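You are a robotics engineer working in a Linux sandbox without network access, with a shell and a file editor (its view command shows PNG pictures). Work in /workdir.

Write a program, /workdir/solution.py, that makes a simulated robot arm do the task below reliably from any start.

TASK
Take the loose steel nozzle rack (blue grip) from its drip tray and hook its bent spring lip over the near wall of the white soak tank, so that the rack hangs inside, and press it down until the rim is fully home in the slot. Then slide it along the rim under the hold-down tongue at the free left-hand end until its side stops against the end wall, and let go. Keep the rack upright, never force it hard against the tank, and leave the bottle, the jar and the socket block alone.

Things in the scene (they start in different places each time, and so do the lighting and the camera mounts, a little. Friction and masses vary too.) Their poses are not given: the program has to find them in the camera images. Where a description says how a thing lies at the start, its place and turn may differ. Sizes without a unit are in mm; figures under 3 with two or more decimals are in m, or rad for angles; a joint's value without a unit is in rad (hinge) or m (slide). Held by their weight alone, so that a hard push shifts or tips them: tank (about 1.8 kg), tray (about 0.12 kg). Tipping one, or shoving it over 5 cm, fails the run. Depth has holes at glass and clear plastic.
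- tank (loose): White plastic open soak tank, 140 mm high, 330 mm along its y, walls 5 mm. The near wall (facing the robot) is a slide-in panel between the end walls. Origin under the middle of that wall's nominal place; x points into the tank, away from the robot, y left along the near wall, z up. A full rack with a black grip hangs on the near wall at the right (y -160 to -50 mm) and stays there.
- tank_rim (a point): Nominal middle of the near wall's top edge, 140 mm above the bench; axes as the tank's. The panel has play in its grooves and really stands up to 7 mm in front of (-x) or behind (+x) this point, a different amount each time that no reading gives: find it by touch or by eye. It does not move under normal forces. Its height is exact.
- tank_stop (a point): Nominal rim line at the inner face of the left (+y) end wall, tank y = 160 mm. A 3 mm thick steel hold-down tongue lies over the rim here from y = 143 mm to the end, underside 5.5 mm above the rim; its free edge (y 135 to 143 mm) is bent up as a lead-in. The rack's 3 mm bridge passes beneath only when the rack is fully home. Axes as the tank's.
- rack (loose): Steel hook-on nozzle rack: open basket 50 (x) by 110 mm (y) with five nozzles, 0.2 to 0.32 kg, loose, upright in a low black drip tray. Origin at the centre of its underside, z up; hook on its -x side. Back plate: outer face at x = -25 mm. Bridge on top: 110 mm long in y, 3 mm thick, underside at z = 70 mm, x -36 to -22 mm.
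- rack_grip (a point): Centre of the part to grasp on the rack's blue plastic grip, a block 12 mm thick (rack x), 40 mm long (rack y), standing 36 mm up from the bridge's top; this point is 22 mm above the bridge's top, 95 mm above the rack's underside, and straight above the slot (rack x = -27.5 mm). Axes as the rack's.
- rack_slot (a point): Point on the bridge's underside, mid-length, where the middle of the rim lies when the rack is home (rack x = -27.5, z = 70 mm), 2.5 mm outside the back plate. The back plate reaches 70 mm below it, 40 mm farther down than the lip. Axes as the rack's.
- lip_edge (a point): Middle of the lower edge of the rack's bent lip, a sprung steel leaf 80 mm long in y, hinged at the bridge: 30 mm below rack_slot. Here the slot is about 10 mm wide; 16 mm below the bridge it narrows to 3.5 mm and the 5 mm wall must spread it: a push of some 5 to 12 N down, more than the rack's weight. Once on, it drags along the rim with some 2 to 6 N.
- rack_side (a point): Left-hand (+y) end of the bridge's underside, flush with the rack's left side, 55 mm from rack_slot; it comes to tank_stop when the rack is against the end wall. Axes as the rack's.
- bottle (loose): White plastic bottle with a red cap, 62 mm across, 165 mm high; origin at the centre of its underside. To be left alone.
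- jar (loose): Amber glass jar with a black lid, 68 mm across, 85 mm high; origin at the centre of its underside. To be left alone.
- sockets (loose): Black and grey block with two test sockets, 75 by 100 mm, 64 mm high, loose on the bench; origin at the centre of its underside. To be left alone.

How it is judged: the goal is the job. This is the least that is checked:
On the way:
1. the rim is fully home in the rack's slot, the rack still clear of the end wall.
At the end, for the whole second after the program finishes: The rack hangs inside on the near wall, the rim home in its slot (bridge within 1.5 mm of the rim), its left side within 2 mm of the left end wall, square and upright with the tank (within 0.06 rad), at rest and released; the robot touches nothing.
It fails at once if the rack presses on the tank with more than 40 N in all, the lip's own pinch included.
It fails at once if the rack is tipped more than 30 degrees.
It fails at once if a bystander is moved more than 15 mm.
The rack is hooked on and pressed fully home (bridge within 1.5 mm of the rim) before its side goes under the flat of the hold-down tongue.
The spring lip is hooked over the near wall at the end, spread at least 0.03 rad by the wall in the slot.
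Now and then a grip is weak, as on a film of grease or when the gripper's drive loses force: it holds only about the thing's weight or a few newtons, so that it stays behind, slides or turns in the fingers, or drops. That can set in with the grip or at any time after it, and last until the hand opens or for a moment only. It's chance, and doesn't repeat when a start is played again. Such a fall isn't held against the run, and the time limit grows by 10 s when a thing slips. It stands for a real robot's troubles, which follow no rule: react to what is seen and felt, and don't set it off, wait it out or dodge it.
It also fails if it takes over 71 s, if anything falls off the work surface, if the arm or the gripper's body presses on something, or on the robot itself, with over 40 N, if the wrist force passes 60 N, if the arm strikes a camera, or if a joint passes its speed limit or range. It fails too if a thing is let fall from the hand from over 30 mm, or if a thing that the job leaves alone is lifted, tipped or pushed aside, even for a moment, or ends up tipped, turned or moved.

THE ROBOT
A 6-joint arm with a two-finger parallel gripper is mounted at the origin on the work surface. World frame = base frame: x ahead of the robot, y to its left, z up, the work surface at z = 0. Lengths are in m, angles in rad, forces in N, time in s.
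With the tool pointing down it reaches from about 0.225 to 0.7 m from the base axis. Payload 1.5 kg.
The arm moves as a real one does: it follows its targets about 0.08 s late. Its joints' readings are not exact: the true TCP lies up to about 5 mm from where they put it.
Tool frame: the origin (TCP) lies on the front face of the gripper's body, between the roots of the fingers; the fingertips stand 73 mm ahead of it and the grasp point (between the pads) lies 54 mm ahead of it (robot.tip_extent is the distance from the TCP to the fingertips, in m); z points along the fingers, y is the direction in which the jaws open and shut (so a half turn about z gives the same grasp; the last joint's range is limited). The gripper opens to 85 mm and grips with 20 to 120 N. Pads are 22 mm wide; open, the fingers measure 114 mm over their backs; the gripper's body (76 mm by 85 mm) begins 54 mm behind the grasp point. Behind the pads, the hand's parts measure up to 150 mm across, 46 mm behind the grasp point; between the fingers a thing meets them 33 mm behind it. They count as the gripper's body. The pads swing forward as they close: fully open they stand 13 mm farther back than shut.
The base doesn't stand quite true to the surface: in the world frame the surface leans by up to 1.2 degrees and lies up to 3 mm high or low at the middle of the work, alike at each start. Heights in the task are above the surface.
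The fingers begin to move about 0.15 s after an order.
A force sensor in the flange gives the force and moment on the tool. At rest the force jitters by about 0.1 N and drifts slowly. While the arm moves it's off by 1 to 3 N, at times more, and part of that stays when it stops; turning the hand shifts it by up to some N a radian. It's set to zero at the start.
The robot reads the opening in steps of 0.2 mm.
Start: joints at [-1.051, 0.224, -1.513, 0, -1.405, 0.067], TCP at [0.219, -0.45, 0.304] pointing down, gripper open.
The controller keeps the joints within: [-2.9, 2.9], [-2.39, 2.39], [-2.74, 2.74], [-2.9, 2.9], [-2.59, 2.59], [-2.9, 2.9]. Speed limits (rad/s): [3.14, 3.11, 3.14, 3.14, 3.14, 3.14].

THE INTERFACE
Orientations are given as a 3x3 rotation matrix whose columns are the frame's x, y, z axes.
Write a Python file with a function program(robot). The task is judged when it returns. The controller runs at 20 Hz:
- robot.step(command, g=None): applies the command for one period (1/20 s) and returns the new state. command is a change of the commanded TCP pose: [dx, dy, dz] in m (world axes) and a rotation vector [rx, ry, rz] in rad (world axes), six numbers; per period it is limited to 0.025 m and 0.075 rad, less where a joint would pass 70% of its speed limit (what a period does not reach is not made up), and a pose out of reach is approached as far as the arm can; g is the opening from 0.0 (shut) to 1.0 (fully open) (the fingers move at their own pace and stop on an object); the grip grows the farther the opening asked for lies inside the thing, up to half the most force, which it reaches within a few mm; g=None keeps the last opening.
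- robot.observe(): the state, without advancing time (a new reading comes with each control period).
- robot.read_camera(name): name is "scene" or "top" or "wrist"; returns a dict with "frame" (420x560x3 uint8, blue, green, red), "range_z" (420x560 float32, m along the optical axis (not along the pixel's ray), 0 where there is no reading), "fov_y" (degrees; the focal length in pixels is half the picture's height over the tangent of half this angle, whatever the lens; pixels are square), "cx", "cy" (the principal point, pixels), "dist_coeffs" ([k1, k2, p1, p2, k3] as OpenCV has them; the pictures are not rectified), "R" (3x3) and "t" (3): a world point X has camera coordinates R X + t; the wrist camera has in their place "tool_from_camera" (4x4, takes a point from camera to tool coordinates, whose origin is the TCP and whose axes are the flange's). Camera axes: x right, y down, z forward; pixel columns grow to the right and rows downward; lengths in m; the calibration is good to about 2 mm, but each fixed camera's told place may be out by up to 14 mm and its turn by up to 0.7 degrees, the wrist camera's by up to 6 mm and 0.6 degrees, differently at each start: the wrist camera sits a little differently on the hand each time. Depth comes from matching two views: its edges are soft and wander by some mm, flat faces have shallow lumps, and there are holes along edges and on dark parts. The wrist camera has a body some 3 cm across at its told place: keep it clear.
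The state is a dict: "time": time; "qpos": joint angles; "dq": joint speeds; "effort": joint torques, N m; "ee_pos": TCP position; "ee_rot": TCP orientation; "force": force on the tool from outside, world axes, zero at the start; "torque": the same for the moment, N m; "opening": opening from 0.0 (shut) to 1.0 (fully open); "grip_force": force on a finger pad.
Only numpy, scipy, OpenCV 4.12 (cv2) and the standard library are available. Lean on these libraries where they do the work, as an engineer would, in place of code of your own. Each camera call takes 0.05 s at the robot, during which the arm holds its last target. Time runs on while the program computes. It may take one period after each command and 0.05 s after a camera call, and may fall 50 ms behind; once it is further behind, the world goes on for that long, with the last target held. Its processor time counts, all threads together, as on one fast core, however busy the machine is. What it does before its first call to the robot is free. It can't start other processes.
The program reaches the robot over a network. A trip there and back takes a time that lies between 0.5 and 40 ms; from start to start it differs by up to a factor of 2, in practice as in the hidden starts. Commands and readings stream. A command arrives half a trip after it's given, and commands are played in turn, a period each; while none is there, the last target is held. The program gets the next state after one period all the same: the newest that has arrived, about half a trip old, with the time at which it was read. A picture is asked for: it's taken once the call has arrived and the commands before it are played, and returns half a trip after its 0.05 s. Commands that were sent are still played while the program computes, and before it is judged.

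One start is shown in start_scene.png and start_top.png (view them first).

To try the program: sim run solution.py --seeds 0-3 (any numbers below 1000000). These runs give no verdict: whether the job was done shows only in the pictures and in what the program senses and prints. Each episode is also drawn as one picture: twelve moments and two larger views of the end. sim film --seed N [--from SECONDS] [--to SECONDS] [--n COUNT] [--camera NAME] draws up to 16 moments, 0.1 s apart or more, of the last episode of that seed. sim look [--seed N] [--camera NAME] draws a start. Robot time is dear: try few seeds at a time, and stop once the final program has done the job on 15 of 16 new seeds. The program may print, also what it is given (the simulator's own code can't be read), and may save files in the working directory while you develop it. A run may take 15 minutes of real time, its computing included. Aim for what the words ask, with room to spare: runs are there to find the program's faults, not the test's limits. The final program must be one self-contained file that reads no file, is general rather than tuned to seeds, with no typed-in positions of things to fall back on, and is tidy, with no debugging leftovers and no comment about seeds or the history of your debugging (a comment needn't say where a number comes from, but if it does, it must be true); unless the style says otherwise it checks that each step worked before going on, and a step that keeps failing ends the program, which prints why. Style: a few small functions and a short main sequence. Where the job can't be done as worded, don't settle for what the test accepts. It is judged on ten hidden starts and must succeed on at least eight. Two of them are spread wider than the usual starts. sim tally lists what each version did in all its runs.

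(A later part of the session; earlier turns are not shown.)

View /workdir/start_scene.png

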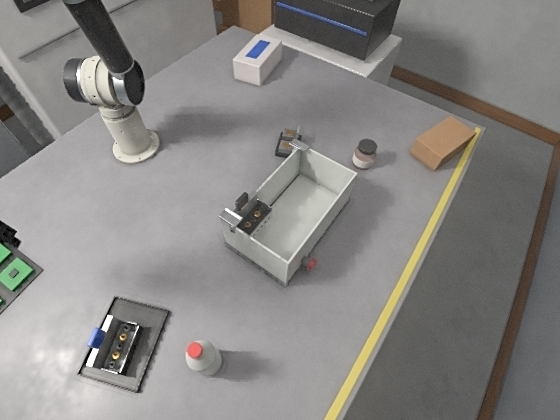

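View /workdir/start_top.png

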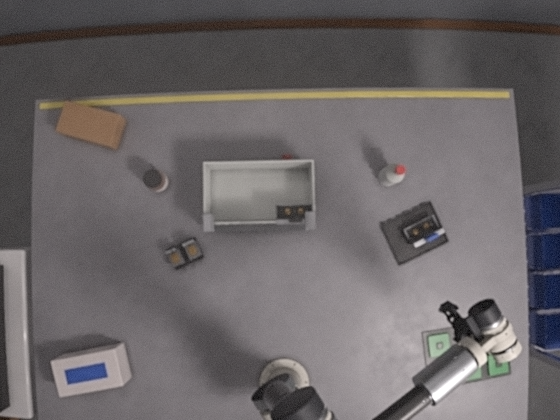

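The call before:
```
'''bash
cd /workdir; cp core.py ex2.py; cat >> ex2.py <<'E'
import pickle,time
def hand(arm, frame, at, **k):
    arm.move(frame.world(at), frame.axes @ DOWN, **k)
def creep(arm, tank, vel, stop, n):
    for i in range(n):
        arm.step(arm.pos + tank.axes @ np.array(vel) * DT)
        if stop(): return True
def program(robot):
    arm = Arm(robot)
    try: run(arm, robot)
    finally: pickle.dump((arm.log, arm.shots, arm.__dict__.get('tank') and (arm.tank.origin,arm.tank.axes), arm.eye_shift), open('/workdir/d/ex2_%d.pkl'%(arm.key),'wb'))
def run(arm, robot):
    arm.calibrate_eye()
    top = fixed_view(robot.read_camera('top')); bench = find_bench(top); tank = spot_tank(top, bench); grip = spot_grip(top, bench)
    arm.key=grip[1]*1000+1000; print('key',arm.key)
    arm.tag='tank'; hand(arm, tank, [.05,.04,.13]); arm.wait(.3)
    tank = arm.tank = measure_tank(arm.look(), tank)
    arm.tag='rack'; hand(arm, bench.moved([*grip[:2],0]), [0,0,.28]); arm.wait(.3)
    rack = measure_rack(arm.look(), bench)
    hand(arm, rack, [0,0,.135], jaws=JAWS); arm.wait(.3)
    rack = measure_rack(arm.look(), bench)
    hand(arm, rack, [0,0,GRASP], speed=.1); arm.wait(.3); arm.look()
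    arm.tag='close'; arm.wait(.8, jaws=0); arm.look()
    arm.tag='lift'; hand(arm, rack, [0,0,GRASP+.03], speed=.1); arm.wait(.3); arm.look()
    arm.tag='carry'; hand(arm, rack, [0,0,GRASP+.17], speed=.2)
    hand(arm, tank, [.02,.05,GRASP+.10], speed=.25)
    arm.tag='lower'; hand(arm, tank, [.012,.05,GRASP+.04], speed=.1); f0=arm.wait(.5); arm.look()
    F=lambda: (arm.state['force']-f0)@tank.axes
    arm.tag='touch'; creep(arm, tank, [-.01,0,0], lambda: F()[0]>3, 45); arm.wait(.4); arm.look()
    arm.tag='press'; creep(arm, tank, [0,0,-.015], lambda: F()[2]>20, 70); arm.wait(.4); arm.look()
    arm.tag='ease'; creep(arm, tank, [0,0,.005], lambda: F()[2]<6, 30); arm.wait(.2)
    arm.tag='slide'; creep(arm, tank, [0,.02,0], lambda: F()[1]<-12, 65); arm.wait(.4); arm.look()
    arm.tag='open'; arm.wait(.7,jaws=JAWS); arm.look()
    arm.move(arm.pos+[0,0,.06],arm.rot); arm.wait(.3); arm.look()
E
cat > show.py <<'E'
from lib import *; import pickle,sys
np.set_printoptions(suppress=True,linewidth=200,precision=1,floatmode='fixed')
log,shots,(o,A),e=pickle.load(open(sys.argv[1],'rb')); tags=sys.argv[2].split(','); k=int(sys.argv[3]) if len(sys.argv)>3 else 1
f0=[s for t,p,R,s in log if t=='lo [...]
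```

View /workdir/m.png

```text
seed 0: ran (28.17 s, 0.69 s of it while the program computed)
  peaks (forces smoothed over 0.04 s; joint_speed as a share of its limit): {'wrist_N': 24.69, 'joint_speed': 0.26}
  printed:
    eye [ 0.00368391 -0.00258885  0.00240661]
    tank score 0.5865655541419983 -0.20943951023931956
    [(127, array([ 0.514, -0.397,  0.065]), array([0.026, 0.071])), (28, array([0.104, 0.577, 0.092]), array([0.008, 0.049]))]
    key 603.268667518475
    near 1428 0.034893816329900094 -0.007817677922796666 end 1986 [0.00491701 0.15826831]
    near 2476 -0.0009951572526581444 0.0024684126829243903 end 1935 [0.00392264 0.15975393]
    rim 638 -0.00969089625845934 [ 0.00389535 -0.01036669] -0.009902542850627872
    rack 622 456 ((0.5045868754386902, -0.39295193552970886), (0.03880727291107178, 0.010120545513927937), 88.91012573242188) -0.00076837937 0.10228420225582177
    rack 1346 1006 ((0.5044801831245422, -0.3928159475326538), (0.010695607401430607, 0.039681773632764816), 0.03918478265404701) -0.0022098583 0.10224570486061271
seed 0 drawn, picture: /workdir/pics/film_6_0.png
1 run
close 8.36 [  16.8 -387.6  -67.1] [  16.9 -387.5  -67.0] [ 1.3 -1.2  3.1] [-32.6   6.9   9.2] 42.5 0.0
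close 8.41 [  16.8 -387.6  -67.1] [  16.9 -387.5  -67.0] [ 1.2 -1.2  3.1] [-32.5   6.4   8.9] 42.5 0.0
close 8.46 [  16.8 -387.6  -67.1] [  16.9 -387.5  -67.0] [ 1.4 -0.8  3.2] [-32.8   6.9   9.0] 42.5 0.0
close 8.51 [  16.8 -387.6  -67.1] [  16.9 -387.5  -67.0] [ 1.3 -0.8  2.9] [-33.1   6.9   8.7] 38.9 0.0
close 8.56 [  16.8 -387.6  -67.1] [  16.9 -387.5  -67.0] [ 1.5 -0.8  3.3] [-32.6   6.7   8.9] 31.8 0.0
close 8.61 [  16.8 -387.6  -67.1] [  16.9 -387.5  -67.0] [ 1.2 -1.1  3.2] [-32.8   6.3   9.5] 24.3 0.0
close 8.66 [  16.8 -387.6  -67.1] [  16.9 -387.5  -67.0] [ 1.2 -1.0  2.8] [-32.4   6.8   9.3] 16.8 0.0
close 8.71 [  16.8 -387.6  -67.1] [  17.0 -387.6  -66.8] [ 2.9 -2.4  4.6] [-39.0  -3.2  12.2] 11.2 60.1
close 8.76 [  16.8 -387.6  -67.1] [  17.0 -387.6  -66.9] [ 1.4 -1.4  9.2] [-46.3   4.3   8.2] 11.2 61.3
close 8.81 [  16.8 -387.6  -67.1] [  16.9 -387.6  -66.9] [ 1.5 -1.6  9.3] [-38.2   3.5   8.8] 11.2 61.3
close 8.86 [  16.8 -387.6  -67.1] [  16.9 -387.6  -66.9] [ 1.5 -1.4  9.0] [-37.1   4.0   8.6] 11.2 61.3
close 8.91 [  16.8 -387.6  -67.1] [  16.9 -387.6  -66.9] [ 1.4 -1.6  9.3] [-38.6   4.1   8.8] 11.2 61.3
close 8.96 [  16.8 -387.6  -67.1] [  16.9 -387.6  -66.9] [ 1.8 -1.4  9.3] [-40.0   4.2   9.1] 11.2 61.3
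close 9.01 [  16.8 -387.6  -67.1] [  17.0 -387.6  -66.9] [ 1.4 -1.4  9.1] [-39.8   4.0   8.6] 11.2 61.3
close 9.06 [  16.8 -387.6  -67.1] [  16.9 -387.6  -66.9] [ 1.4 -1.3  9.2] [-39.5   4.6   8.6] 11.2 61.3
close 9.11 [  16.8 -387.6  -67.1] [  16.9 -387.6  -66.9] [ 1.3 -1.6  9.3] [-39.9   4.7   8.7] 11.2 61.3
lift 9.28 [  16.8 -387.6  -66.5] [  16.9 -387.6  -66.9] [ 1.4 -1.2  9.4] [-39.8   4.1   8.5] 11.2 61.3
lift 9.32 [  16.8 -387.6  -64.7] [  16.9 -387.6  -66.9] [ 1.3 -1.3  9.2] [-39.5   4.9   8.6] 11.2 61.3
lift 9.38 [  16.8 -387.6  -61.9] [  16.9 -387.6  -66.9] [ 1.6 -1.3  9.3] [-39.7   4.5   8.3] 11.2 61.3
lift 9.43 [  16.8 -387.6  -58.3] [  16.9 -387.6  -66.9] [ 1.7 -1.7  6.9] [-43.7  -0.4   7.9] 11.2 61.2
lift 9.47 [  16.8 -387.6  -54.2] [  16.3 -387.3  -66.5] [ 2.7 -1.3 -0.7] [-33.7  -0.8   9.5] 11.2 59.9
lift 9.53 [  16.8 -387.6  -49.9] [  14.7 -386.7  -64.5] [ 0.9 -0.5 -2.2] [-28.8  19.5   9.6] 11.2 59.9
lift 9.57 [  16.8 -387.6  -45.8] [  14.3 -386.7  -60.3] [ 0.9 -0.8 -1.6] [-31.8  20.4  10.2] 11.2 59.9
lift 9.62 [  16.8 -387.6  -42.2] [  15.1 -387.0  -54.4] [ 2.5 -0.5 -0.1] [-33.8  11.5   9.0] 11.2 59.9
lift 9.68 [  16.8 -387.6  -39.4] [  16.0 -387.4  -48.4] [ 2.0 -2.0  0.7] [-35.9   9.1   9.4] 11.2 59.9
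lift 9.72 [  16.8 -387.6  -37.7] [  16.6 -387.7  -43.2] [ 1.2 -1.2 -0.7] [-34.9   7.4   9.5] 11.2 59.9
lift 9.78 [  16.8 -387.6  -37.1] [  16.9 -387.9  -39.5] [ 1.2 -1.2  0.2] [-35.4  10.6   9.6] 11.2 59.9
lift 9.82 [  16.8 -387.6  -37.1] [  17.0 -388.0  -37.3] [ 1.9 -1.0  0.1] [-34.5  10.0   9.5] 11.2 59.9
lift 9.88 [  16.8 -387.6  -37.1] [  17.0 -388.0  -36.6] [ 1.3 -0.8  0.0] [-33.9  10.9   9.0] 11.2 59.9
lift 9.93 [  16.8 -387.6  -37.1] [  16.8 -387.9  -36.6] [ 1.7 -0.9 -0.6] [-33.3  13.7   9.0] 11.2 59.9
lift 9.97 [  16.8 -387.6  -37.1] [  16.8 -387.9  -36.6] [ 1.1 -1.2 -0.3] [-33.4  12.2   9.9] 11.2 59.9
lift 10.03 [  16.8 -387.6  -37.1] [  16.8 -387.9  -36.6] [ 1.3 -1.0 -0.8] [-34.3  12.1   9.1] 11.2 59.9
lift 10.07 [  16.8 -387.6  -37.1] [  16.7 -387.9  -36.6] [ 1.0 -1.3  0.2] [-34.0  11.7   9.5] 11.2 59.9
touch 14.72 [11.5 50.0 40.0] [12.1 49.8 40.6] [ 0.1 -0.6 -0.0] [-30.4  16.5   9.1] 11.2 59.9
touch 14.77 [11.0 50.0 40.0] [12.1 49.8 40.6] [ 0.1 -0.1 -0.4] [-31.0  18.1   8.7] 11.2 59.9
touch 14.82 [10.5 50.0 40.0] [11.8 49.7 40.8] [-0.2 -0.5 -0.2] [-31.9  17.6   9.5] 11.2 59.9
touch 14.87 [10.0 50.0 40.0] [11.5 49.8 40.9] [-0.0 -0.3 -0.6] [-29.2  14.8   8.9] 11.2 59.9
touch 14.92 [ 9.5 50.0 40.0] [10.8 49.8 40.9] [ 0.6 -0.8 -0.6] [-30.8  15.2   9.3] 11.2 59.9
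touch 14.97 [ 9.0 50.0 40.0] [10.2 49.9 40.9] [ 0.0 -0.5 -0.0] [-30.8  16.2   9.0] 11.2 59.9
touch 15.02 [ 8.5 50.0 40.0] [ 9.6 49.9 40.8] [-0.2 -0.7 -0.6] [-30.3  14.6   8.8] 11.2 59.9
touch 15.07 [ 8.0 50.0 40.0] [ 9.1 49.9 40.8] [ 0.0 -0.3 -0.2] [-31.2  15.8   9.6] 11.2 59.9
touch 15.12 [ 7.5 50.0 40.0] [ 8.6 49.9 40.7] [ 0.2 -0.5 -0.2] [-31.0  16.1   9.1] 11.2 59.9
touch 15.17 [ 7.0 50.0 40.0] [ 8.0 49.9 40.7] [-0.4 -0.5 -0.1] [-32.1  16.6   9.1] 11.2 59.9
touch 15.22 [ 6.5 50.0 40.0] [ 7.5 49.9 40.7] [ 0.3 -0.6 -0.3] [-31.2  16.1   9.2] 11.2 59.9
touch 15.27 [ 6.0 50.0 40.0] [ 7.0 49.9 40.6] [ 0.4 -0.6 -0.1] [-32.0  16.1   9.2] 11.2 59.9
touch 15.32 [ 5.5 50.0 40.0] [ 6.5 49.9 40.6] [ 0.5 -0.8 -0.2] [-31.7  15.3   9.1] 11.2 59.9
touch 15.37 [ 5.0 50.0 40.0] [ 6.0 49.8 40.6] [ 0.2 -0.5 -0.7] [-31.7  15.3   9.4] 11.2 59.9
touch 15.42 [ 4.5 50.0 40.0] [ 5.5 49.8 40.6] [-0.3 -1.0 -0.3] [-31.9  15.4   9.1] 11.2 59.9
touch 15.47 [ 4.0 50.0 40.0] [ 5.0 49.8 40.6] [ 0.3 -0.7 -0.6] [-32.0  15.8   9.8] 11.2 59.9
touch 15.52 [ 3.5 50.0 40.0] [ 4.5 49.8 40.6] [-0.1 -1.1 -0.4] [-32.1  15.1   9.7] 11.2 59.9
touch 15.57 [ 3.0 50.0 40.0] [ 4.0 49.8 40.6] [ 0.6 -0.7 -0.5] [-31.9  14.5   9.3] 11.2 59.9
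touch 15.62 [ 2.5 50.0 40.0] [ 3.5 49.8 40.6] [ 1.2 -0.6 -0.1] [-31.3  14.0   8.5] 11.2 59.9
touch 15.67 [ 2.0 50.0 40.0] [ 3.0 49.8 40.6] [ 1.0 -0.4 -0.9] [-31.0  13.0   9.0] 11.2 59.9
touch 15.72 [ 1.5 50.0 40.0] [ 2.5 49.8 40.6] [ 1.1 -0.0 -0.3] [-30.3  12.8   9.1] 11.2 59.9
touch 15.77 [ 1.0 50.0 40.0] [ 2.0 49.8 40.6] [ 0.9 -0.4 -0.3] [-30.1  13.4   8.8] 11.2 59.9
touch 15.82 [ 0.5 50.0 40.0] [ 1.5 49.8 40.6] [ 0.6 -0.3 -0.4] [-30.4  14.5   8.5] 11.2 59.9
touch 15.87 [ 0.0 50.0 40.0] [ 1.1 49.8 40.6] [ 1.7 -0.3 -0.9] [-35.3 -19.3  15.5] 11.2 59.8
touch 15.92 [-0.5 50.0 40.0] [ 0.9 49.9 40.7] [ 2.8 -0.6 -1.4] [-37.2 -45.0  16.4] 11.2 59.8
touch 15.97 [-1.0 50.0 40.0] [ 0.7 49.9 40.7] [ 4.4 -0.3 -1.8] [-38.2 -80.4  17.9] 11.2 59.7
touch 16.02 [-1.0 50.0 40.0] [ 0.5 49.9 40.8] [ 5.3 -0.6 -1.9] [ -39.7 -106.9   19.6] 11.2 59.6
touch 16.07 [-1.0 50.0 40.0] [ 0.0 49.8 40.9] [ 4.7 -0.6 -1.9] [-33.1 -83.9  21.1] 11.2 59.7
touch 16.12 [-1.0 50.0 40.0] [-0.1 49.9 40.9] [ 4.8 -0.4 -1.8] [-36.5 -93.7  22.5] 11.2 59.7
touch 16.17 [-1.0 50.0 40.0] [-0.2 49.9 40.9] [ 4.8 -0.7 -1.4] [-41.4 -92.7  22.2] 11.2 59.7
touch 16.22 [-1.0 50.0 40.0] [-0.2 49.9 40.8] [ 4.7 -0.7 -1.3] [-41.2 -93.1  22.6] 11.2 59.7
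touch 16.27 [-1.0 50.0 40.0] [-0.2 49.9 40.9] [ 4.9 -1.2 -1.4] [-43.2 -94.0  23.0] 11.2 59.7
touch 16.32 [-1.0 50.0 40.0] [-0.2 49.9 40.9] [ 4.5 -0.8 -1.6] [-44.9 -95.4  23.0] 11.2 59.7
touch 16.37 [-1.0 50.0 40.0] [-0.2 49.9 40.9] [ 5.0 -1.0 -1.4] [-47.1 -96.7  22.5] 11.2 59.7
press 16.48 [-1.0 50.0 39.2] [-0.2 49.9 40.9] [ 5.2 -1.4 -1.7] [-51.2 -99.8  22.8] 11.2 59.7
press 16.53 [-1.0 50.0 38.5] [-0.2 49.9 40.8] [ 5.0 -1.0 -0.4] [ -47.9 -105.6   22.7] 11.2 59.8
press 16.58 [-1.0 50.0 37.7] [-0.3 49.9 40.7] [6.7 0.1 1.8] [ -30.9 -141.2   21.8] 11.2 60.1
press 16.63 [-1.0 50.0 37.0] [-0.6 49.9 40.3] [5.9 0.1 1.4] [ -26.5 -124.2   24.3] 11.2 60.2
press 16.68 [-1.0 50.0 36.2] [-1.0 49.8 39.8] [4.9 0.3 1.0] [ -26.3 -114.8   26.3] 11.2 60.1
press 16.73 [-1.0 50.0 35.5] [-1.2 49.8 39.3] [5.1 0.4 1.4] [ -33.1 -109.3   26.1] 11.2 60.2
press 16.78 [-1.0 50.0 34.7] [-1.2 49.8 38.7] [ 4.7 -0.4  1.0] [-35.3 -99.9  24.6] 11.2 60.2
press 16.83 [-1.0 50.0 34.0] [-1.2 49.8 38.1] [ 4.5 -0.1  0.8] [-35.5 -90.2  24.6] 11.2 60.2
press 16.88 [-1.0 50.0 33.2] [-1.2 49.8 37.5] [ 5.0 -0.4  1.2] [-35.7 -83.6  24.3] 11.2 60.2
press 16.93 [-1.0 50.0 32.5] [-1.3 49.8 36.9] [ 4.7 -0.7  0.9] [-36.7 -76.4  24.0] 11.2 60.1
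press 16.98 [-1.0 50.0 31.7] [-1.3 49.8 36.3] [ 4.2 -0.4  1.2] [-37.0 -68.3  23.2] 11.2 60.1
press 17.03 [-1.0 50.0 31.0] [-1.3 49.9 35.8] [ 3.4 -0.7  1.8] [-36.8 -58.7  21.3] 11.2 60.1
press 17.08 [-1.0 50.0 30.2] [-1.3 49.9 34.8] [ 3.6 -0.5  2.0] [-34.7 -56.2  21.5] 11.2 60.1
press 17.13 [-1.0 50.0 29.5] [-1.2 49.9 33.6] [ 3.3 -0.3  1.7] [-35.3 -58.5  22.7] 11.2 60.1
press 17.18 [-1.0 50.0 28.7] [-1.1 50.0 32.3] [ 3.1 -0.3  0.8] [-34.3 -62.1  22.6] 11.2 60.1
press 17.23 [-1.0 50.0 28.0] [-1.1 50.0 31.0] [ 3.8 -1.0  1.1] [-36.2 -64.9  23.6] 11.2 60.1
press 17.28 [-1.0 50.0 27.2] [-1.0 50.1 29.9] [ 3.8 -0.2  0.9] [-35.6 -67.1  23.8] 11.2 60.1
press 17.33 [-1.0 50.0 26.5] [-1.0 50.1 29.0] [ 3.8 -0.5  0.6] [-36.0 -67.7  23.7] 11.2 60.1
press 17.38 [-1.0 50.0 25.7] [-1.0 50.1 28.1] [ 4.2 -0.9  0.8] [-36.8 -67.8  23.8] 11.2 60.1
press 17.43 [-1.0 50.0 25.0] [-1.0 50.1 27.2] [ 3.9 -1.0  0.5] [-36.5 -68.6  24.3] 11.2 60.1
press 17.48 [-1.0 50.0 24.2] [-1.0 50.2 26.4] [ 3.9 -0.9  0.2] [-38.2 -68.2  24.5] 11.2 60.1
press 17.53 [-1.0 50.0 23.5] [-1.0 50.2 25.6] [ 3.9 -0.8 -0.2] [-38.5 -69.9  24.5] 11.2 60.1
press 17.58 [-1.0 50.0 22.7] [-1.0 50.2 24.8] [ 3.7 -0.7  0.4] [-37.6 -70.5  23.9] 11.2 60.1
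press 17.63 [-1.0 50.0 22.0] [-1.0 50.2 24.1] [ 3.7 -0.2  0.1] [-36.9 -70.9  23.4] 11.2 60.1
press 17.68 [-1.0 50.0 21.2] [-1.0 50.2 23.3] [ 3.1 -0.5  0.6] [-36.3 -71.7  23.8] 11.2 60.2
press 17.73 [-1.0 50.0 20.5] [-1.0 50.2 22.5] [ 3.5 -0.2  0.5] [-35.0 -72.2  23.9] 11.2 60.2
press 17.78 [-1.0 50.0 19.7] [-1.0 50.2 21.8] [ 3.7 -0.4  1.1] [-33.8 -72.6  23.5] 11.2 60.2
press 17.83 [-1.0 50.0 19.0] [-1.0 50.3 21.0] [3.7 0.1 1.0] [-33.5 -75.1  24.8] 11.2 60.2
press 17.88 [-1.0 50.0 18.2] [-0.9 50.3 20.2] [ 4.0 -0.0  0.9] [-35.4 -77.5  25.0] 11.2 60.2
press 17.93 [-1.0 50.0 17.5] [-0.9 50.3 19.5] [4.4 0.1 1.6] [-35.6 -79.2  25.2] 11.2 60.2
press 17.98 [-1.0 50.0 16.7] [-0.9 50.3 18.8] [ 3.5 -0.3  5.0] [-36.6 -65.6  25.8] 11.2 60.8
press 18.03 [-1.0 50.0 16.0] [-0.9 50.3 18.5] [ 3.4 -0.5  6.4] [-39.8 -51.2  25.1] 11.2 60.9
press 18.08 [-1.0 50.0 15.2] [-0.9 50.3 18.0] [ 3.1 -0.2  6.7] [-38.0 -41.9  25.3] 11.2 61.0
press 18.13 [-1.0 50.0 14.5] [-0.9 50.3 17.4] [ 2.3 -0.3  8.5] [-37.2 -35.2  24.9] 11.2 61.2
press 18.18 [-1.0 50.0 13.7] [-0.9 50.4 16.8] [ 2.0 -0.7 10.6] [-39.2 -22.4  24.5] 11.2 61.6
press 18.23 [-1.0 50.0 13.0] [-0.9 50.4 16.0] [ 2.3 -1.4  6.5] [-39.4 -34.9  25.7] 11.2 61.2
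press 18.28 [-1.0 50.0 12.2] [-0.9 50.4 14.9] [ 3.9 -0.4  5.0] [-35.2 -52.5  24.7] 11.2 60.8
press 18.33 [-1.0 50.0 11.5] [-0.9 50.4 13.8] [ 4.3 -1.0  5.6] [-35.5 -62.6  25.1] 11.2 60.8
press 18.38 [-1.0 50.0 10.7] [-0.9 50.4 12.9] [ 4.5 -0.0  6.0] [-35.2 -65.6  25.1] 11.2 60.8
press 18.43 [-1.0 50.0 10.0] [-0.9 50.4 12.1] [ 3.8 -0.8  6.0] [-36.3 -66.7  24.6] 11.2 60.8
press 18.48 [-1.0 50.0  9.2] [-0.9 50.5 11.3] [ 4.3 -0.9  5.6] [-35.1 -69.3  23.8] 11.2 60.8
press 18.53 [-1.0 50.0  8.5] [-0.9 50.5 10.6] [ 4.4 -0.6  6.5] [-35.4 -70.5  23.8] 11.2 60.8
press 18.58 [-1.0 50.0  7.7] [-0.9 50.5  9.8] [ 4.5 -0.5  6.3] [-34.3 -72.5  23.2] 11.2 60.8
press 18.63 [-1.0 50.0  7.0] [-0.9 50.5  9.1] [ 4.5 -0.3  5.4] [-34.2 -74.3  22.9] 11.2 60.8
press 18.68 [-1.0 50.0  6.2] [-0.9 50.5  8.3] [ 4.2 -0.2  6.1] [-33.8 -75.9  22.9] 11.2 60.8
press 18.73 [-1.0 50.0  5.5] [-0.9 50.5  7.6] [ 4.6 -0.1  6.2] [-34.8 -78.2  21.6] 11.2 60.8
press 18.78 [-1.0 50.0  4.7] [-0.9 50.5  6.8] [ 4.8 -0.0  6.3] [-33.5 -81.5  22.0] 11.2 60.8
press 18.83 [-1.0 50.0  4.0] [-0.9 50.6  6.1] [4.7 0.2 6.2] [-34.3 -83.3  22.2] 11.2 60.8
press 18.88 [-1.0 50.0  3.2] [-0.9 50.6  5.3] [ 5.8 -0.3  6.4] [-34.2 -87.8  21.8] 11.2 60.8
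press 18.93 [-1.0 50.0  2.5] [-0.9 50.6  4.6] [ 5.8 -0.4  5.8] [-35.1 -88.2  21.5] 11.2 60.8
press 18.98 [-1.0 50.0  1.7] [-0.9 50.6  3.8] [ 5.8 -0.8  5.9] [-35.9 -87.7  21.4] 11.2 60.9
press 19.03 [-1.0 50.0  1.0] [-0.9 50.6  3.1] [ 5.6 -0.7  6.1] [-35.1 -88.0  21.9] 11.2 60.9
press 19.08 [-1.0 50.0  0.2] [-0.9 50.6  2.4] [ 5.5 -0.7  6.1] [-35.0 -87.7  22.0] 11.2 60.9
press 19.13 [-1.0 50.0 -0.5] [-0.9 50.6  1.6] [ 5.9 -0.6  6.3] [-34.7 -87.4  22.8] 11.2 60.9
press 19.18 [-1.0 50.0 -1.3] [-0.9 50.7  0.9] [ 5.2 -0.7  6.7] [-34.6 -86.8  22.7] 11.2 60.9
press 19.23 [-1.0 50.0 -2.0] [-0.9 50.7  0.1] [5.2 0.2 6.8] [-34.3 -87.0  23.5] 11.2 60.9
press 19.28 [-1.0 50.0 -2.8] [-0.9 50.7 -0.4] [ 3.2  1.0 15.0] [-38.1 -45.5  21.9] 11.2 62.3
press 19.33 [-1.0 50.0 -3.5] [-0.9 50.7 -0.4] [ 1.8  1.0 16.1] [-38.0 -16.2  22.8] 11.2 62.5
press 19.38 [-1.0 50.0 -4.3] [-0.9 50.7 -0.4] [ 0.5  0.8 20.1] [-47.7   8.6  22.8] 11.2 63.0
press 19.43 [-1.0 50.0 -4.3] [-0.8 50.7 -0.4] [-1.0  0.6 26.7] [-53.6  42.4  23.1] 11.2 64.0
press 19.48 [-1.0 50.0 -4.3] [-0.8 50.7 -0.4] [-1.6  0.4 26.8] [-56.6  53.0  23.4] 11.2 64.2
press 19.53 [-1.0 50.0 -4.3] [-0.8 50.7 -0.4] [-1.7  0.2 27.3] [-58.1  56.1  23.2] 11.2 64.2
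press 19.58 [-1.0 50.0 -4.3] [-0.8 50.7 -0.4] [-1.5  0.2 27.4] [-58.0  56.8  23.2] 11.2 64.2
press 19.63 [-1.0 50.0 -4.3] [-0.8 50.7 -0.4] [-1.4  0.4 27.5] [-58.4  57.0  24.2] 11.2 64.2
press 19.68 [-1.0 50.0 -4.3] [-0.8 50.7 -0.4] [-1.7  0.2 27.5] [-58.4  57.6  23.1] 11.2 64.2
press 19.73 [-1.0 50.0 -4.3] [-0.8 50.7 -0.4] [-1.5  0.2 27.8] [-58.4  57.6  23.4] 11.2 64.2
press 19.78 [-1.0 50.0 -4.3] [-0.8 50.7 -0.4] [-1.2  0.5 27.7] [-58.1  57.2  23.2] 11.2 64.2
ease 19.91 [-1.0 50.0 -4.0] [-0.8 50.7 -0.4] [-1.6  0.2 27.4] [-58.7  57.3  23.2] 11.2 64.2
ease 19.96 [-1.0 50.0 -3.8] [-0.8 50.8 -0.4] [-1.6  0.3 27.8] [-58.6  56.9  23.6] 11.2 64.2
ease 20.01 [-1.0 50.0 -3.5] [-0.8 50.7 -0.4] [-1.9  0.2 27.3] [-58.4  57.0  23.6] 11.2 64.2
ease 20.06 [-1.0 50.0 -3.3] [-0.8 50.7 -0.4] [-1.3  0.0 27.7] [-58.6  57.1  23.2] 11.2 64.2
ease 20.11 [-1.0 50.0 -3.0] [-0.8 50.7 -0.4] [-1.3  0.1 27.5] [-58.0  57.2  22.7] 11.2 64.2
ease 20.16 [-1.0 50.0 -2.8] [-0.8 50.7 -0.4] [-1.4  0.4 27.4] [-58.7  57.0  23.1] 11.2 64.2
ease 20.21 [-1.0 50.0 -2.5] [-0.8 50.7 -0.4] [-1.6  0.4 27.4] [-58.1  57.2  23.6] 11.2 64.2
ease 20.26 [-1.0 50.0 -2.3] [-0.8 50.7 -0.4] [-1.5  0.5 27.6] [-58.3  57.5  23.3] 11.2 64.2
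ease 20.31 [-1.0 50.0 -2.0] [-0.8 50.7 -0.4] [-1.9  0.5 27.6] [-58.4  56.4  23.6] 11.2 64.2
ease 20.36 [-1.0 50.0 -1.8] [-0.8 50.7 -0.4] [-1.8  0.6 27.6] [-58.2  57.5  23.3] 11.2 64.2
ease 20.41 [-1.0 50.0 -1.5] [-0.8 50.7 -0.4] [-2.0  0.5 27.7] [-58.2  57.4  23.9] 11.2 64.2
ease 20.46 [-1.0 50.0 -1.3] [-0.8 50.7 -0.4] [-1.6  0.2 27.5] [-57.9  56.5  23.3] 11.2 64.2
ease 20.51 [-1.0 50.0 -1.0] [-0.8 50.7 -0.4] [-1.5  0.4 27.4] [-58.2  57.1  23.6] 11.2 64.2
ease 20.56 [-1.0 50.0 -0.8] [-0.8 50.7 -0.4] [-1.6  0.2 27.6] [-58.5  57.4  23.1] 11.2 64.2
ease 20.61 [-1.0 50.0 -0.5] [-0.8 50.8 -0.4] [-1.6  0.2 27.7] [-58.2  57.1  23.8] 11.2 64.2
ease 20.66 [-1.0 50.0 -0.3] [-0.8 50.7 -0.4] [-1.8  0.2 27.4] [-57.7  57.4  23.1] 11.2 64.2
ease 20.71 [-1.0 50.0 -0.0] [-0.8 50.7 -0.4] [-1.7  0.5 27.4] [-58.0  57.7  23.6] 11.2 64.2
ease 20.76 [-1.0 50.0  0.2] [-0.8 50.8 -0.4] [-1.1  0.2 27.6] [-57.8  56.7  23.3] 11.2 64.2
ease 20.81 [-1.0 50.0  0.5] [-0.8 50.7 -0.4] [-1.8  0.2 27.3] [-58.1  57.1  23.4] 11.2 64.2
ease 20.86 [-1.0 50.0  0.7] [-0.9 50.7 -0.4] [ 0.4  0.7 26.7] [-45.3  21.7  23.7] 11.2 64.1
ease 20.91 [-1.0 50.0  1.0] [-0.9 50.7 -0.4] [ 0.2  1.0 26.5] [-45.6  20.4  23.3] 11.2 64.1
ease 20.96 [-1.0 50.0  1.2] [-0.9 50.7 -0.4] [ 0.4  0.9 26.6] [-45.5  21.4  23.4] 11.2 64.1
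ease 21.01 [-1.0 50.0  1.5] [-0.9 50.7 -0.4] [ 1.6  1.5 25.6] [-33.4 -11.6  24.0] 11.2 63.9
ease 21.06 [-1.0 50.0  1.7] [-0.9 50.7 -0.4] [ 1.9  1.3 25.8] [-34.0 -11.9  23.6] 11.2 63.9
ease 21.11 [-1.0 50.0  2.0] [-0.9 50.7 -0.4] [ 1.9  1.2 25.9] [-33.3 -11.8  23.4] 11.2 63.9
ease 21.16 [-1.0 50.0  2.2] [-0.9 50.7 -0.4] [ 3.1  1.7 23.4] [-25.9 -34.1  22.8] 11.2 63.7
ease 21.21 [-1.0 50.0  2.5] [-0.9 50.7 -0.4] [ 3.8  2.0 20.1] [-21.9 -53.4  22.3] 11.2 63.1
ease 21.26 [-1.0 50.0  2.7] [-0.9 50.7 -0.4] [ 3.9  1.8 19.7] [-24.1 -49.5  23.3] 11.2 63.0
ease 21.31 [-1.0 50.0  3.0] [-0.9 50.7 -0.4] [ 4.5  2.2 17.9] [-16.7 -68.8  22.6] 11.2 62.7
ease 21.36 [-1.0 50.0  3.2] [-0.9 50.7 -0.4] [ 4.8  2.2 16.8] [-18.8 -67.1  22.6] 11.2 62.6
ease 21.41 [-1.0 50.0  3.2] [-0.9 50.7 -0.4] [ 5.1  3.1 16.0] [-11.1 -86.6  23.1] 11.2 62.3
ease 21.46 [-1.0 50.0  3.2] [-0.9 50.7 -0.4] [ 5.8  3.0 14.1] [-11.4 -90.2  22.5] 11.2 62.2
ease 21.51 [-1.0 50.0  3.2] [-0.9 50.7 -0.4] [ 5.6  2.8 14.4] [-11.4 -90.0  22.0] 11.2 62.2
ease 21.56 [-1.0 50.0  3.2] [-0.9 50.7 -0.4] [ 5.9  2.7 14.7] [-11.6 -89.9  22.0] 11.2 62.2
slide 21.61 [-1.0 51.0  3.2] [-0.9 50.7 -0.4] [ 5.6  2.7 14.2] [-11.5 -89.1  22.7] 11.2 62.2
slide 21.66 [-1.0 52.0  3.2] [-0.9 50.7 -0.4] [ 5.5  2.7 13.7] [-14.0 -86.6  22.5] 11.2 62.1
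slide 21.71 [-1.0 53.0  3.2] [-0.9 50.7 -0.3] [6.4 2.2 6.9] [ -17.4 -102.1   30.5] 11.2 61.0
slide 21.76 [-1.0 54.0  3.2] [-0.9 50.7 -0.3] [6.5 2.1 4.4] [ -20.9 -105.8   36.5] 11.2 60.6
slide 21.81 [-1.0 55.0  3.2] [-0.9 50.7 -0.3] [6.0 1.1 1.7] [-30.0 -92.6  44.5] 11.2 60.3
slide 21.86 [-1.0 56.0  3.2] [-1.0 50.8 -0.3] [ 6.0 -2.3  3.8] [-80.2 -91.4  48.1] 11.2 60.5
slide 21.91 [-1.0 57.0  3.2] [-1.1 51.0 -0.3] [ 5.1 -3.8  4.4] [-106.7  -74.9   49.6] 11.2 60.6
slide 21.96 [-1.0 58.0  3.2] [-1.2 51.4 -0.3] [ 4.2 -4.3  4.9] [-118.5  -55.7   44.7] 11.2 60.7
slide 22.01 [-1.0 59.0  3.2] [-1.3 52.0 -0.3] [ 2.9 -5.2  5.7] [-126.0  -39.9   39.4] 11.2 60.8
slide 22.06 [-1.0 60.0  3.2] [-1.4 52.7 -0.3] [ 2.2 -6.0  6.2] [-133.1  -31.1   31.6] 11.2 60.9
slide 22.11 [-1.0 61.0  3.2] [-1.5 53.6 -0.3] [ 1.9 -6.7  6.1] [-139.9  -24.4   20.4] 11.2 60.9
slide 22.16 [-1.0 62.0  3.2] [-1.6 54.4 -0.3] [ 1.0 -6.9  6.0] [-145.9  -20.4   10.0] 11.2 60.9
slide 22.21 [-1.0 63.0  3.2] [-1.6 55.3 -0.3] [ 1.4 -7.2  6.0] [-149.9  -16.8    0.1] 11.2 61.0
slide 22.26 [-1.0 64.0  3.2] [-1.6 56.2 -0.3] [ 0.6 -7.1  6.6] [-150.7  -14.5   -8.3] 11.2 61.0
slide 22.31 [-1.0 65.0  3.2] [-1.6 57.2 -0.3] [ 0.9 -6.9  6.5] [-149.8  -15.1  -10.6] 11.2 61.0
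slide 22.36 [-1.0 66.0  3.2] [-1.6 58.2 -0.3] [ 0.5 -6.5  6.7] [-149.8  -15.3   -9.9] 11.2 61.0
slide 22.41 [-1.0 67.0  3.2] [-1.6 59.2 -0.3] [ 1.1 -6.8  6.4] [-149.4  -16.1   -9.9] 11.2 61.0
slide 22.46 [-1.0 68.0  3.2] [-1.6 60.2 -0.3] [ 0.9 -6.5  6.4] [-149.9  -15.9   -9.5] 11.2 61.0
slide 22.51 [-1.0 69.0  3.2] [-1.5 61.2 -0.3] [ 0.9 -6.8  6.7] [-150.0  -16.2   -9.7] 11.2 61.0
slide 22.56 [-1.0 70.0  3.2] [-1.5 62.1 -0.3] [ 1.3 -7.5  6.4] [-151.5  -17.6   -9.2] 11.2 61.0
slide 22.61 [-1.0 71.0  3.2] [-1.5 63.1 -0.3] [ 0.3 -7.5  6.6] [-151.5  -17.0   -8.7] 11.2 61.0
slide 22.66 [-1.0 72.0  3.2] [-1.5 64.1 -0.3] [ 0.9 -7.5  6.4] [-152.4  -17.5   -8.8] 11.2 61.0
slide 22.71 [-1.0 73.0  3.2] [-1.5 65.1 -0.3] [ 1.8 -7.0  6.2] [-152.1  -19.0   -9.4] 11.2 61.0
slide 22.76 [-1.0 74.0  3.2] [-1.5 66.1 -0.3] [ 0.7 -7.2  6.6] [-151.0  -18.3   -9.1] 11.2 61.0
slide 22.81 [-1.0 75.0  3.2] [-1.5 67.1 -0.3] [ 1.0 -7.0  6.2] [-149.8  -18.4   -9.6] 11.2 61.0
slide 22.86 [-1.0 76.0  3.2] [-1.4 68.1 -0.3] [ 1.7 -6.5  6.2] [-150.3  -17.8   -9.4] 11.2 61.0
slide 22.91 [-1.0 77.0  3.2] [-1.4 69.1 -0.4] [ 0.9 -6.8  6.8] [-151.0  -18.7   -8.7] 11.2 61.0
slide 22.96 [-1.0 78.0  3.2] [-1.4 70.1 -0.4] [ 0.6 -7.0  6.1] [-152.3  -19.8   -8.1] 11.2 61.0
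slide 23.01 [-1.0 79.0  3.2] [-1.4 71.1 -0.4] [ 0.8 -7.2  6.7] [-153.2  -19.1   -7.8] 11.2 61.0
slide 23.06 [-1.0 80.0  3.2] [-1.4 72.1 -0.4] [ 1.1 -8.1  6.8] [-154.1  -20.0   -7.6] 11.2 61.0
slide 23.11 [-1.0 81.0  3.2] [-1.4 73.1 -0.4] [ 1.3 -7.6  6.5] [-153.8  -21.0   -7.1] 11.2 61.0
slide 23.16 [-1.0 82.0  3.2] [-1.3 74.1 -0.4] [ 1.0 -7.3  6.3] [-153.1  -20.7   -7.5] 11.2 61.0
slide 23.21 [-1.0 83.0  3.2] [-1.3 75.1 -0.4] [ 1.0 -7.0  6.2] [-151.9  -20.3   -7.4] 11.2 61.0
slide 23.26 [-1.0 84.0  3.2] [-1.3 76.1 -0.4] [ 1.1 -7.3  6.4] [-152.5  -20.1   -7.5] 11.2 61.0
slide 23.31 [-1.0 85.0  3.2] [-1.3 77.0 -0.4] [ 1.1 -6.9  6.1] [-152.2  -21.8   -7.6] 11.2 61.0
slide 23.36 [-1.0 86.0  3.2] [-1.3 78.0 -0.4] [ 1.6 -7.1  6.2] [-152.5  -22.5   -7.5] 11.2 61.0
slide 23.41 [-1.0 87.0  3.2] [-1.3 79.0 -0.4] [ 1.4 -7.3  6.2] [-152.8  -23.1   -7.5] 11.2 61.0
slide 23.46 [-1.0 88.0  3.2] [-1.3 80.0 -0.4] [ 1.6 -7.3  6.6] [-152.0  -22.9   -7.6] 11.2 61.0
slide 23.51 [-1.0 89.0  3.2] [-1.2 81.0 -0.4] [ 1.4 -6.8  6.2] [-152.7  -23.2   -7.2] 11.2 61.0
slide 23.56 [-1.0 90.0  3.2] [-1.2 82.0 -0.4] [ 2.3 -7.2  6.2] [-153.2  -25.1   -7.1] 11.2 61.0
slide 23.61 [-1.0 91.0  3.2] [-1.2 83.0 -0.4] [ 2.0 -7.5  5.7] [-154.8  -25.5   -6.8] 11.2 61.0
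slide 23.66 [-1.0 92.0  3.2] [-1.2 84.0 -0.4] [ 1.4 -7.9  5.7] [-155.0  -25.4   -6.8] 11.2 61.0
slide 23.71 [-1.0 93.0  3.2] [-1.2 85.0 -0.4] [ 1.2 -8.0  6.2] [-155.6  -25.3   -6.7] 11.2 61.0
slide 23.76 [-1.0 94.0  3.2] [-1.2 86.0 -0.4] [ 1.9 -7.3  6.2] [-153.9  -25.8   -7.3] 11.2 61.0
slide 23.81 [-1.0 95.0  3.2] [-1.1 87.0 -0.4] [ 2.0 -7.3  5.9] [-153.8  -27.0   -7.0] 11.2 61.0
slide 23.86 [-1.0 96.0  3.2] [-1.1 88.0 -0.4] [ 2.0 -7.4  5.7] [-154.3  -27.3   -7.1] 11.2 60.9
slide 23.91 [-1.0 97.0  3.2] [-1.1 89.0 -0.4] [ 2.3 -7.6  5.8] [-153.8  -27.8   -6.7] 11.2 60.9
slide 23.96 [-1.0 98.0  3.2] [-1.1 90.0 -0.4] [ 2.5 -6.8  5.6] [-153.0  -28.1   -7.5] 11.2 60.9
slide 24.01 [-1.0 99.0  3.2] [-1.1 91.0 -0.4] [ 1.4 -7.6  5.9] [-153.7  -28.7   -7.1] 11.2 60.9
slide 24.06 [ -1.0 100.0   3.2] [-1.1 92.0 -0.4] [ 2.0 -7.4  5.0] [-154.2  -29.8   -6.6] 11.2 60.9
slide 24.11 [ -1.0 101.0   3.2] [-1.1 93.0 -0.4] [ 2.3 -6.9  5.9] [-154.3  -29.7   -6.7] 11.2 60.9
slide 24.16 [ -1.0 102.0   3.2] [-1.0 93.9 -0.4] [ 2.2 -7.3  6.3] [-153.8  -30.9   -7.1] 11.2 60.9
slide 24.21 [ -1.0 103.0   3.2] [-1.0 94.9 -0.4] [ 2.3 -7.4  5.9] [-154.3  -31.0   -6.9] 11.2 60.9
slide 24.26 [ -1.0 104.0   3.2] [-1.0 95.9 -0.4] [ 2.9 -7.3  5.7] [-153.9  -31.7   -6.7] 11.2 60.9
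slide 24.31 [ -1.0 105.0   3.2] [-1.0 96.9 -0.4] [ 2.4 -7.9  5.8] [-155.2  -31.6   -6.3] 11.2 60.9
slide 24.36 [ -1.0 106.0   3.2] [-1.0 97.9 -0.4] [ 2.1 -7.6  6.0] [-155.0  -32.1   -6.8] 11.2 60.9
slide 24.41 [ -1.0 107.0   3.2] [-1.0 98.9 -0.4] [ 2.0 -7.5  6.3] [-155.6  -31.4   -6.2] 11.2 60.9
slide 24.46 [ -1.0 108.0   3.2] [-0.9 99.9 -0.4] [ 1.8 -8.1  5.9] [-155.7  -31.2   -6.0] 11.2 60.9
slide 24.51 [ -1.0 109.0   3.2] [ -0.9 100.9  -0.4] [ 1.9 -7.9  6.2] [-154.1  -31.0   -6.6] 11.2 60.9
slide 24.56 [ -1.0 110.0   3.2] [ -0.9 101.9  -0.4] [ 1.9 -7.1  6.2] [-153.7  -31.9   -7.1] 11.2 60.9
slide 24.61 [ -1.0 111.0   3.2] [ -0.9 102.9  -0.4] [ 2.6 -6.8  6.3] [-153.7  -32.4   -7.4] 11.2 60.9
slide 24.66 [ -1.0 112.0   3.2] [ -0.9 103.9  -0.4] [ 1.8 -6.7  6.1] [-154.4  -32.3   -6.0] 11.2 60.9
slide 24.71 [ -1.0 113.0   3.2] [ -0.9 104.9  -0.4] [ 1.7 -7.6  5.8] [-154.8  -32.1   -6.2] 11.2 60.9
slide 24.76 [ -1.0 114.0   3.2] [ -0.9 105.9  -0.4] [ 1.2 -7.3  5.5] [-153.8  -31.9   -5.9] 11.2 60.9
slide 24.81 [ -1.0 115.0   3.2] [ -0.8 106.9  -0.4] [ 1.4 -7.2  5.8] [-154.1  -33.3   -6.3] 11.2 60.9
slide 24.86 [ -1.0 115.0   3.2] [ -0.8 107.9  -0.4] [ 2.7 -7.1  5.7] [-155.2  -34.8   -6.7] 11.2 60.9
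slide 24.91 [ -1.0 115.0   3.2] [ -0.8 108.6  -0.4] [ 1.4 -7.1  6.2] [-152.8  -30.1   -9.3] 11.2 60.9
slide 24.96 [ -1.0 115.0   3.2] [ -0.8 108.9  -0.4] [ 1.6 -7.4  6.1] [-156.2  -32.0   -9.8] 11.2 60.9
slide 25.01 [ -1.0 115.0   3.2] [ -0.8 108.9  -0.4] [ 1.6 -7.5  6.4] [-156.4  -34.0   -9.0] 11.2 60.9
slide 25.06 [ -1.0 115.0   3.2] [ -0.8 108.9  -0.4] [ 2.1 -7.6  6.4] [-155.6  -33.6   -8.7] 11.2 60.9
slide 25.11 [ -1.0 115.0   3.2] [ -0.8 108.9  -0.4] [ 2.0 -7.6  5.7] [-155.7  -33.1   -8.3] 11.2 60.9
slide 25.16 [ -1.0 115.0   3.2] [ -0.8 108.9  -0.4] [ 2.1 -7.8  6.2] [-156.0  -33.6   -8.5] 11.2 60.9
slide 25.21 [ -1.0 115.0   3.2] [ -0.8 108.9  -0.4] [ 2.0 -7.3  6.5] [-156.4  -33.1   -8.4] 11.2 60.9
open 25.32 [ -1.0 115.0   3.2] [ -0.8 108.9  -0.4] [ 1.9 -7.3  6.2] [-155.6  -33.6   -8.5] 11.2 60.9
open 25.38 [ -1.0 115.0   3.2] [ -0.8 108.9  -0.4] [ 2.2 -7.5  6.2] [-155.7  -34.0   -8.3] 11.2 60.9
open 25.43 [ -1.0 115.0   3.2] [ -0.8 108.9  -0.4] [ 1.9 -7.5  5.7] [-155.4  -33.6   -8.3] 11.2 60.9
open 25.48 [ -1.0 115.0   3.2] [ -1.0 109.3  -0.6] [-1.0  0.4  2.1] [-26.0  19.9   9.9] 14.6 0.0
open 25.52 [ -1.0 115.0   3.2] [ -1.3 110.0  -0.7] [-0.1 -0.6  2.4] [-29.8  13.1   9.6] 21.9 0.0
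open 25.57 [ -1.0 115.0   3.2] [ -1.4 111.0  -0.3] [ 0.4 -0.7  2.7] [-30.9   9.3  10.1] 29.4 0.0
open 25.62 [ -1.0 115.0   3.2] [ -1.4 111.9   0.5] [-0.0 -1.0  3.1] [-30.8  11.4   8.9] 36.7 0.0
open 25.68 [ -1.0 115.0   3.2] [ -1.2 112.7   1.3] [-0.1 -0.4  3.2] [-30.3  10.2   9.2] 42.3 0.0
open 25.73 [ -1.0 115.0   3.2] [ -1.1 113.3   1.9] [-0.4 -0.7  3.6] [-30.5  10.6   9.8] 42.5 0.0
open 25.77 [ -1.0 115.0   3.2] [ -1.0 113.7   2.3] [-0.0 -0.2  3.5] [-30.7  11.3   9.3] 42.5 0.0
open 25.82 [ -1.0 115.0   3.2] [ -1.0 113.9   2.5] [-0.2 -0.7  3.0] [-30.9  11.2   9.6] 42.5 0.0
open 25.88 [ -1.0 115.0   3.2] [ -1.0 114.2   2.7] [-0.3 -0.3  3.4] [-31.1  12.1   9.3] 42.5 0.0
open 25.93 [ -1.0 115.0   3.2] [ -1.1 114.5   2.8] [ 0.1 -0.7  3.3] [-31.2  11.7   9.4] 42.5 0.0
open 25.98 [ -1.0 115.0   3.2] [ -1.0 114.6   2.9] [-0.3 -0.7  3.3] [-31.4  10.8   9.3] 42.5 0.0
open 26.10 [ -1.0 115.0   5.1] [ -1.0 114.7   3.1] [ 0.1 -0.7  3.6] [-31.3  10.4   9.1] 42.5 0.0
open 26.15 [ -1.0 114.9  10.3] [ -1.1 114.7   3.4] [ 0.4 -1.0  2.6] [-31.5  10.4   9.1] 42.5 0.0
open 26.20 [ -0.9 114.8  18.2] [ -1.4 114.6   4.6] [-0.3 -1.3  1.4] [-31.9  10.1   9.9] 42.5 0.0
open 26.25 [ -0.9 114.6  28.0] [ -1.7 114.3   8.1] [ 0.1 -0.8  1.7] [-30.9  10.0   9.3] 42.5 0.0
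open 26.30 [ -0.8 114.5  38.5] [ -1.7 114.2  15.2] [0.3 0.0 0.6] [-30.5   9.8   9.3] 42.5 0.0
open 26.35 [ -0.7 114.3  48.2] [ -1.4 114.2  25.0] [ 0.9 -1.3  2.1] [-31.1   9.3   9.4] 42.5 0.0
open 26.40 [ -0.7 114.2  56.2] [ -0.9 114.2  36.0] [ 1.3 -1.5  3.0] [-30.9  10.8   9.7] 42.5 0.0
open 26.45 [ -0.6 114.1  61.4] [ -0.5 114.3  46.4] [ 0.7 -0.8  3.0] [-30.8   8.6   9.3] 42.5 0.0
open 26.50 [ -0.6 114.1  63.2] [ -0.1 114.3  54.8] [-0.3  0.0  4.3] [-30.1  11.9   9.3] 42.5 0.0
open 26.55 [ -0.6 114.1  63.2] [  0.2 114.3  60.3] [ 0.3 -0.2  3.1] [-30.0   9.9   9.2] 42.5 0.0
open 26.60 [ -0.6 114.1  63.2] [  0.2 114.3  62.6] [-0.2 -0.7  3.5] [-32.2   9.7   9.7] 42.5 0.0
open 26.65 [ -0.6 114.1  63.2] [  0.0 114.2  62.9] [ 0.1 -0.7  2.3] [-31.7  11.4   9.7] 42.5 0.0
open 26.70 [ -0.6 114.1  63.2] [  0.0 114.2  62.9] [ 0.0 -0.4  2.1] [-32.4  10.7   9.6] 42.5 0.0
open 26.75 [ -0.6 114.1  63.2] [ -0.0 114.2  63.0] [ 0.2 -0.7  2.1] [-31.8  10.3   9.5] 42.5 0.0
open 26.80 [ -0.6 114.1  63.2] [ -0.0 114.2  63.2] [ 0.1 -1.0  2.2] [-31.9   9.7   9.5] 42.5 0.0
```

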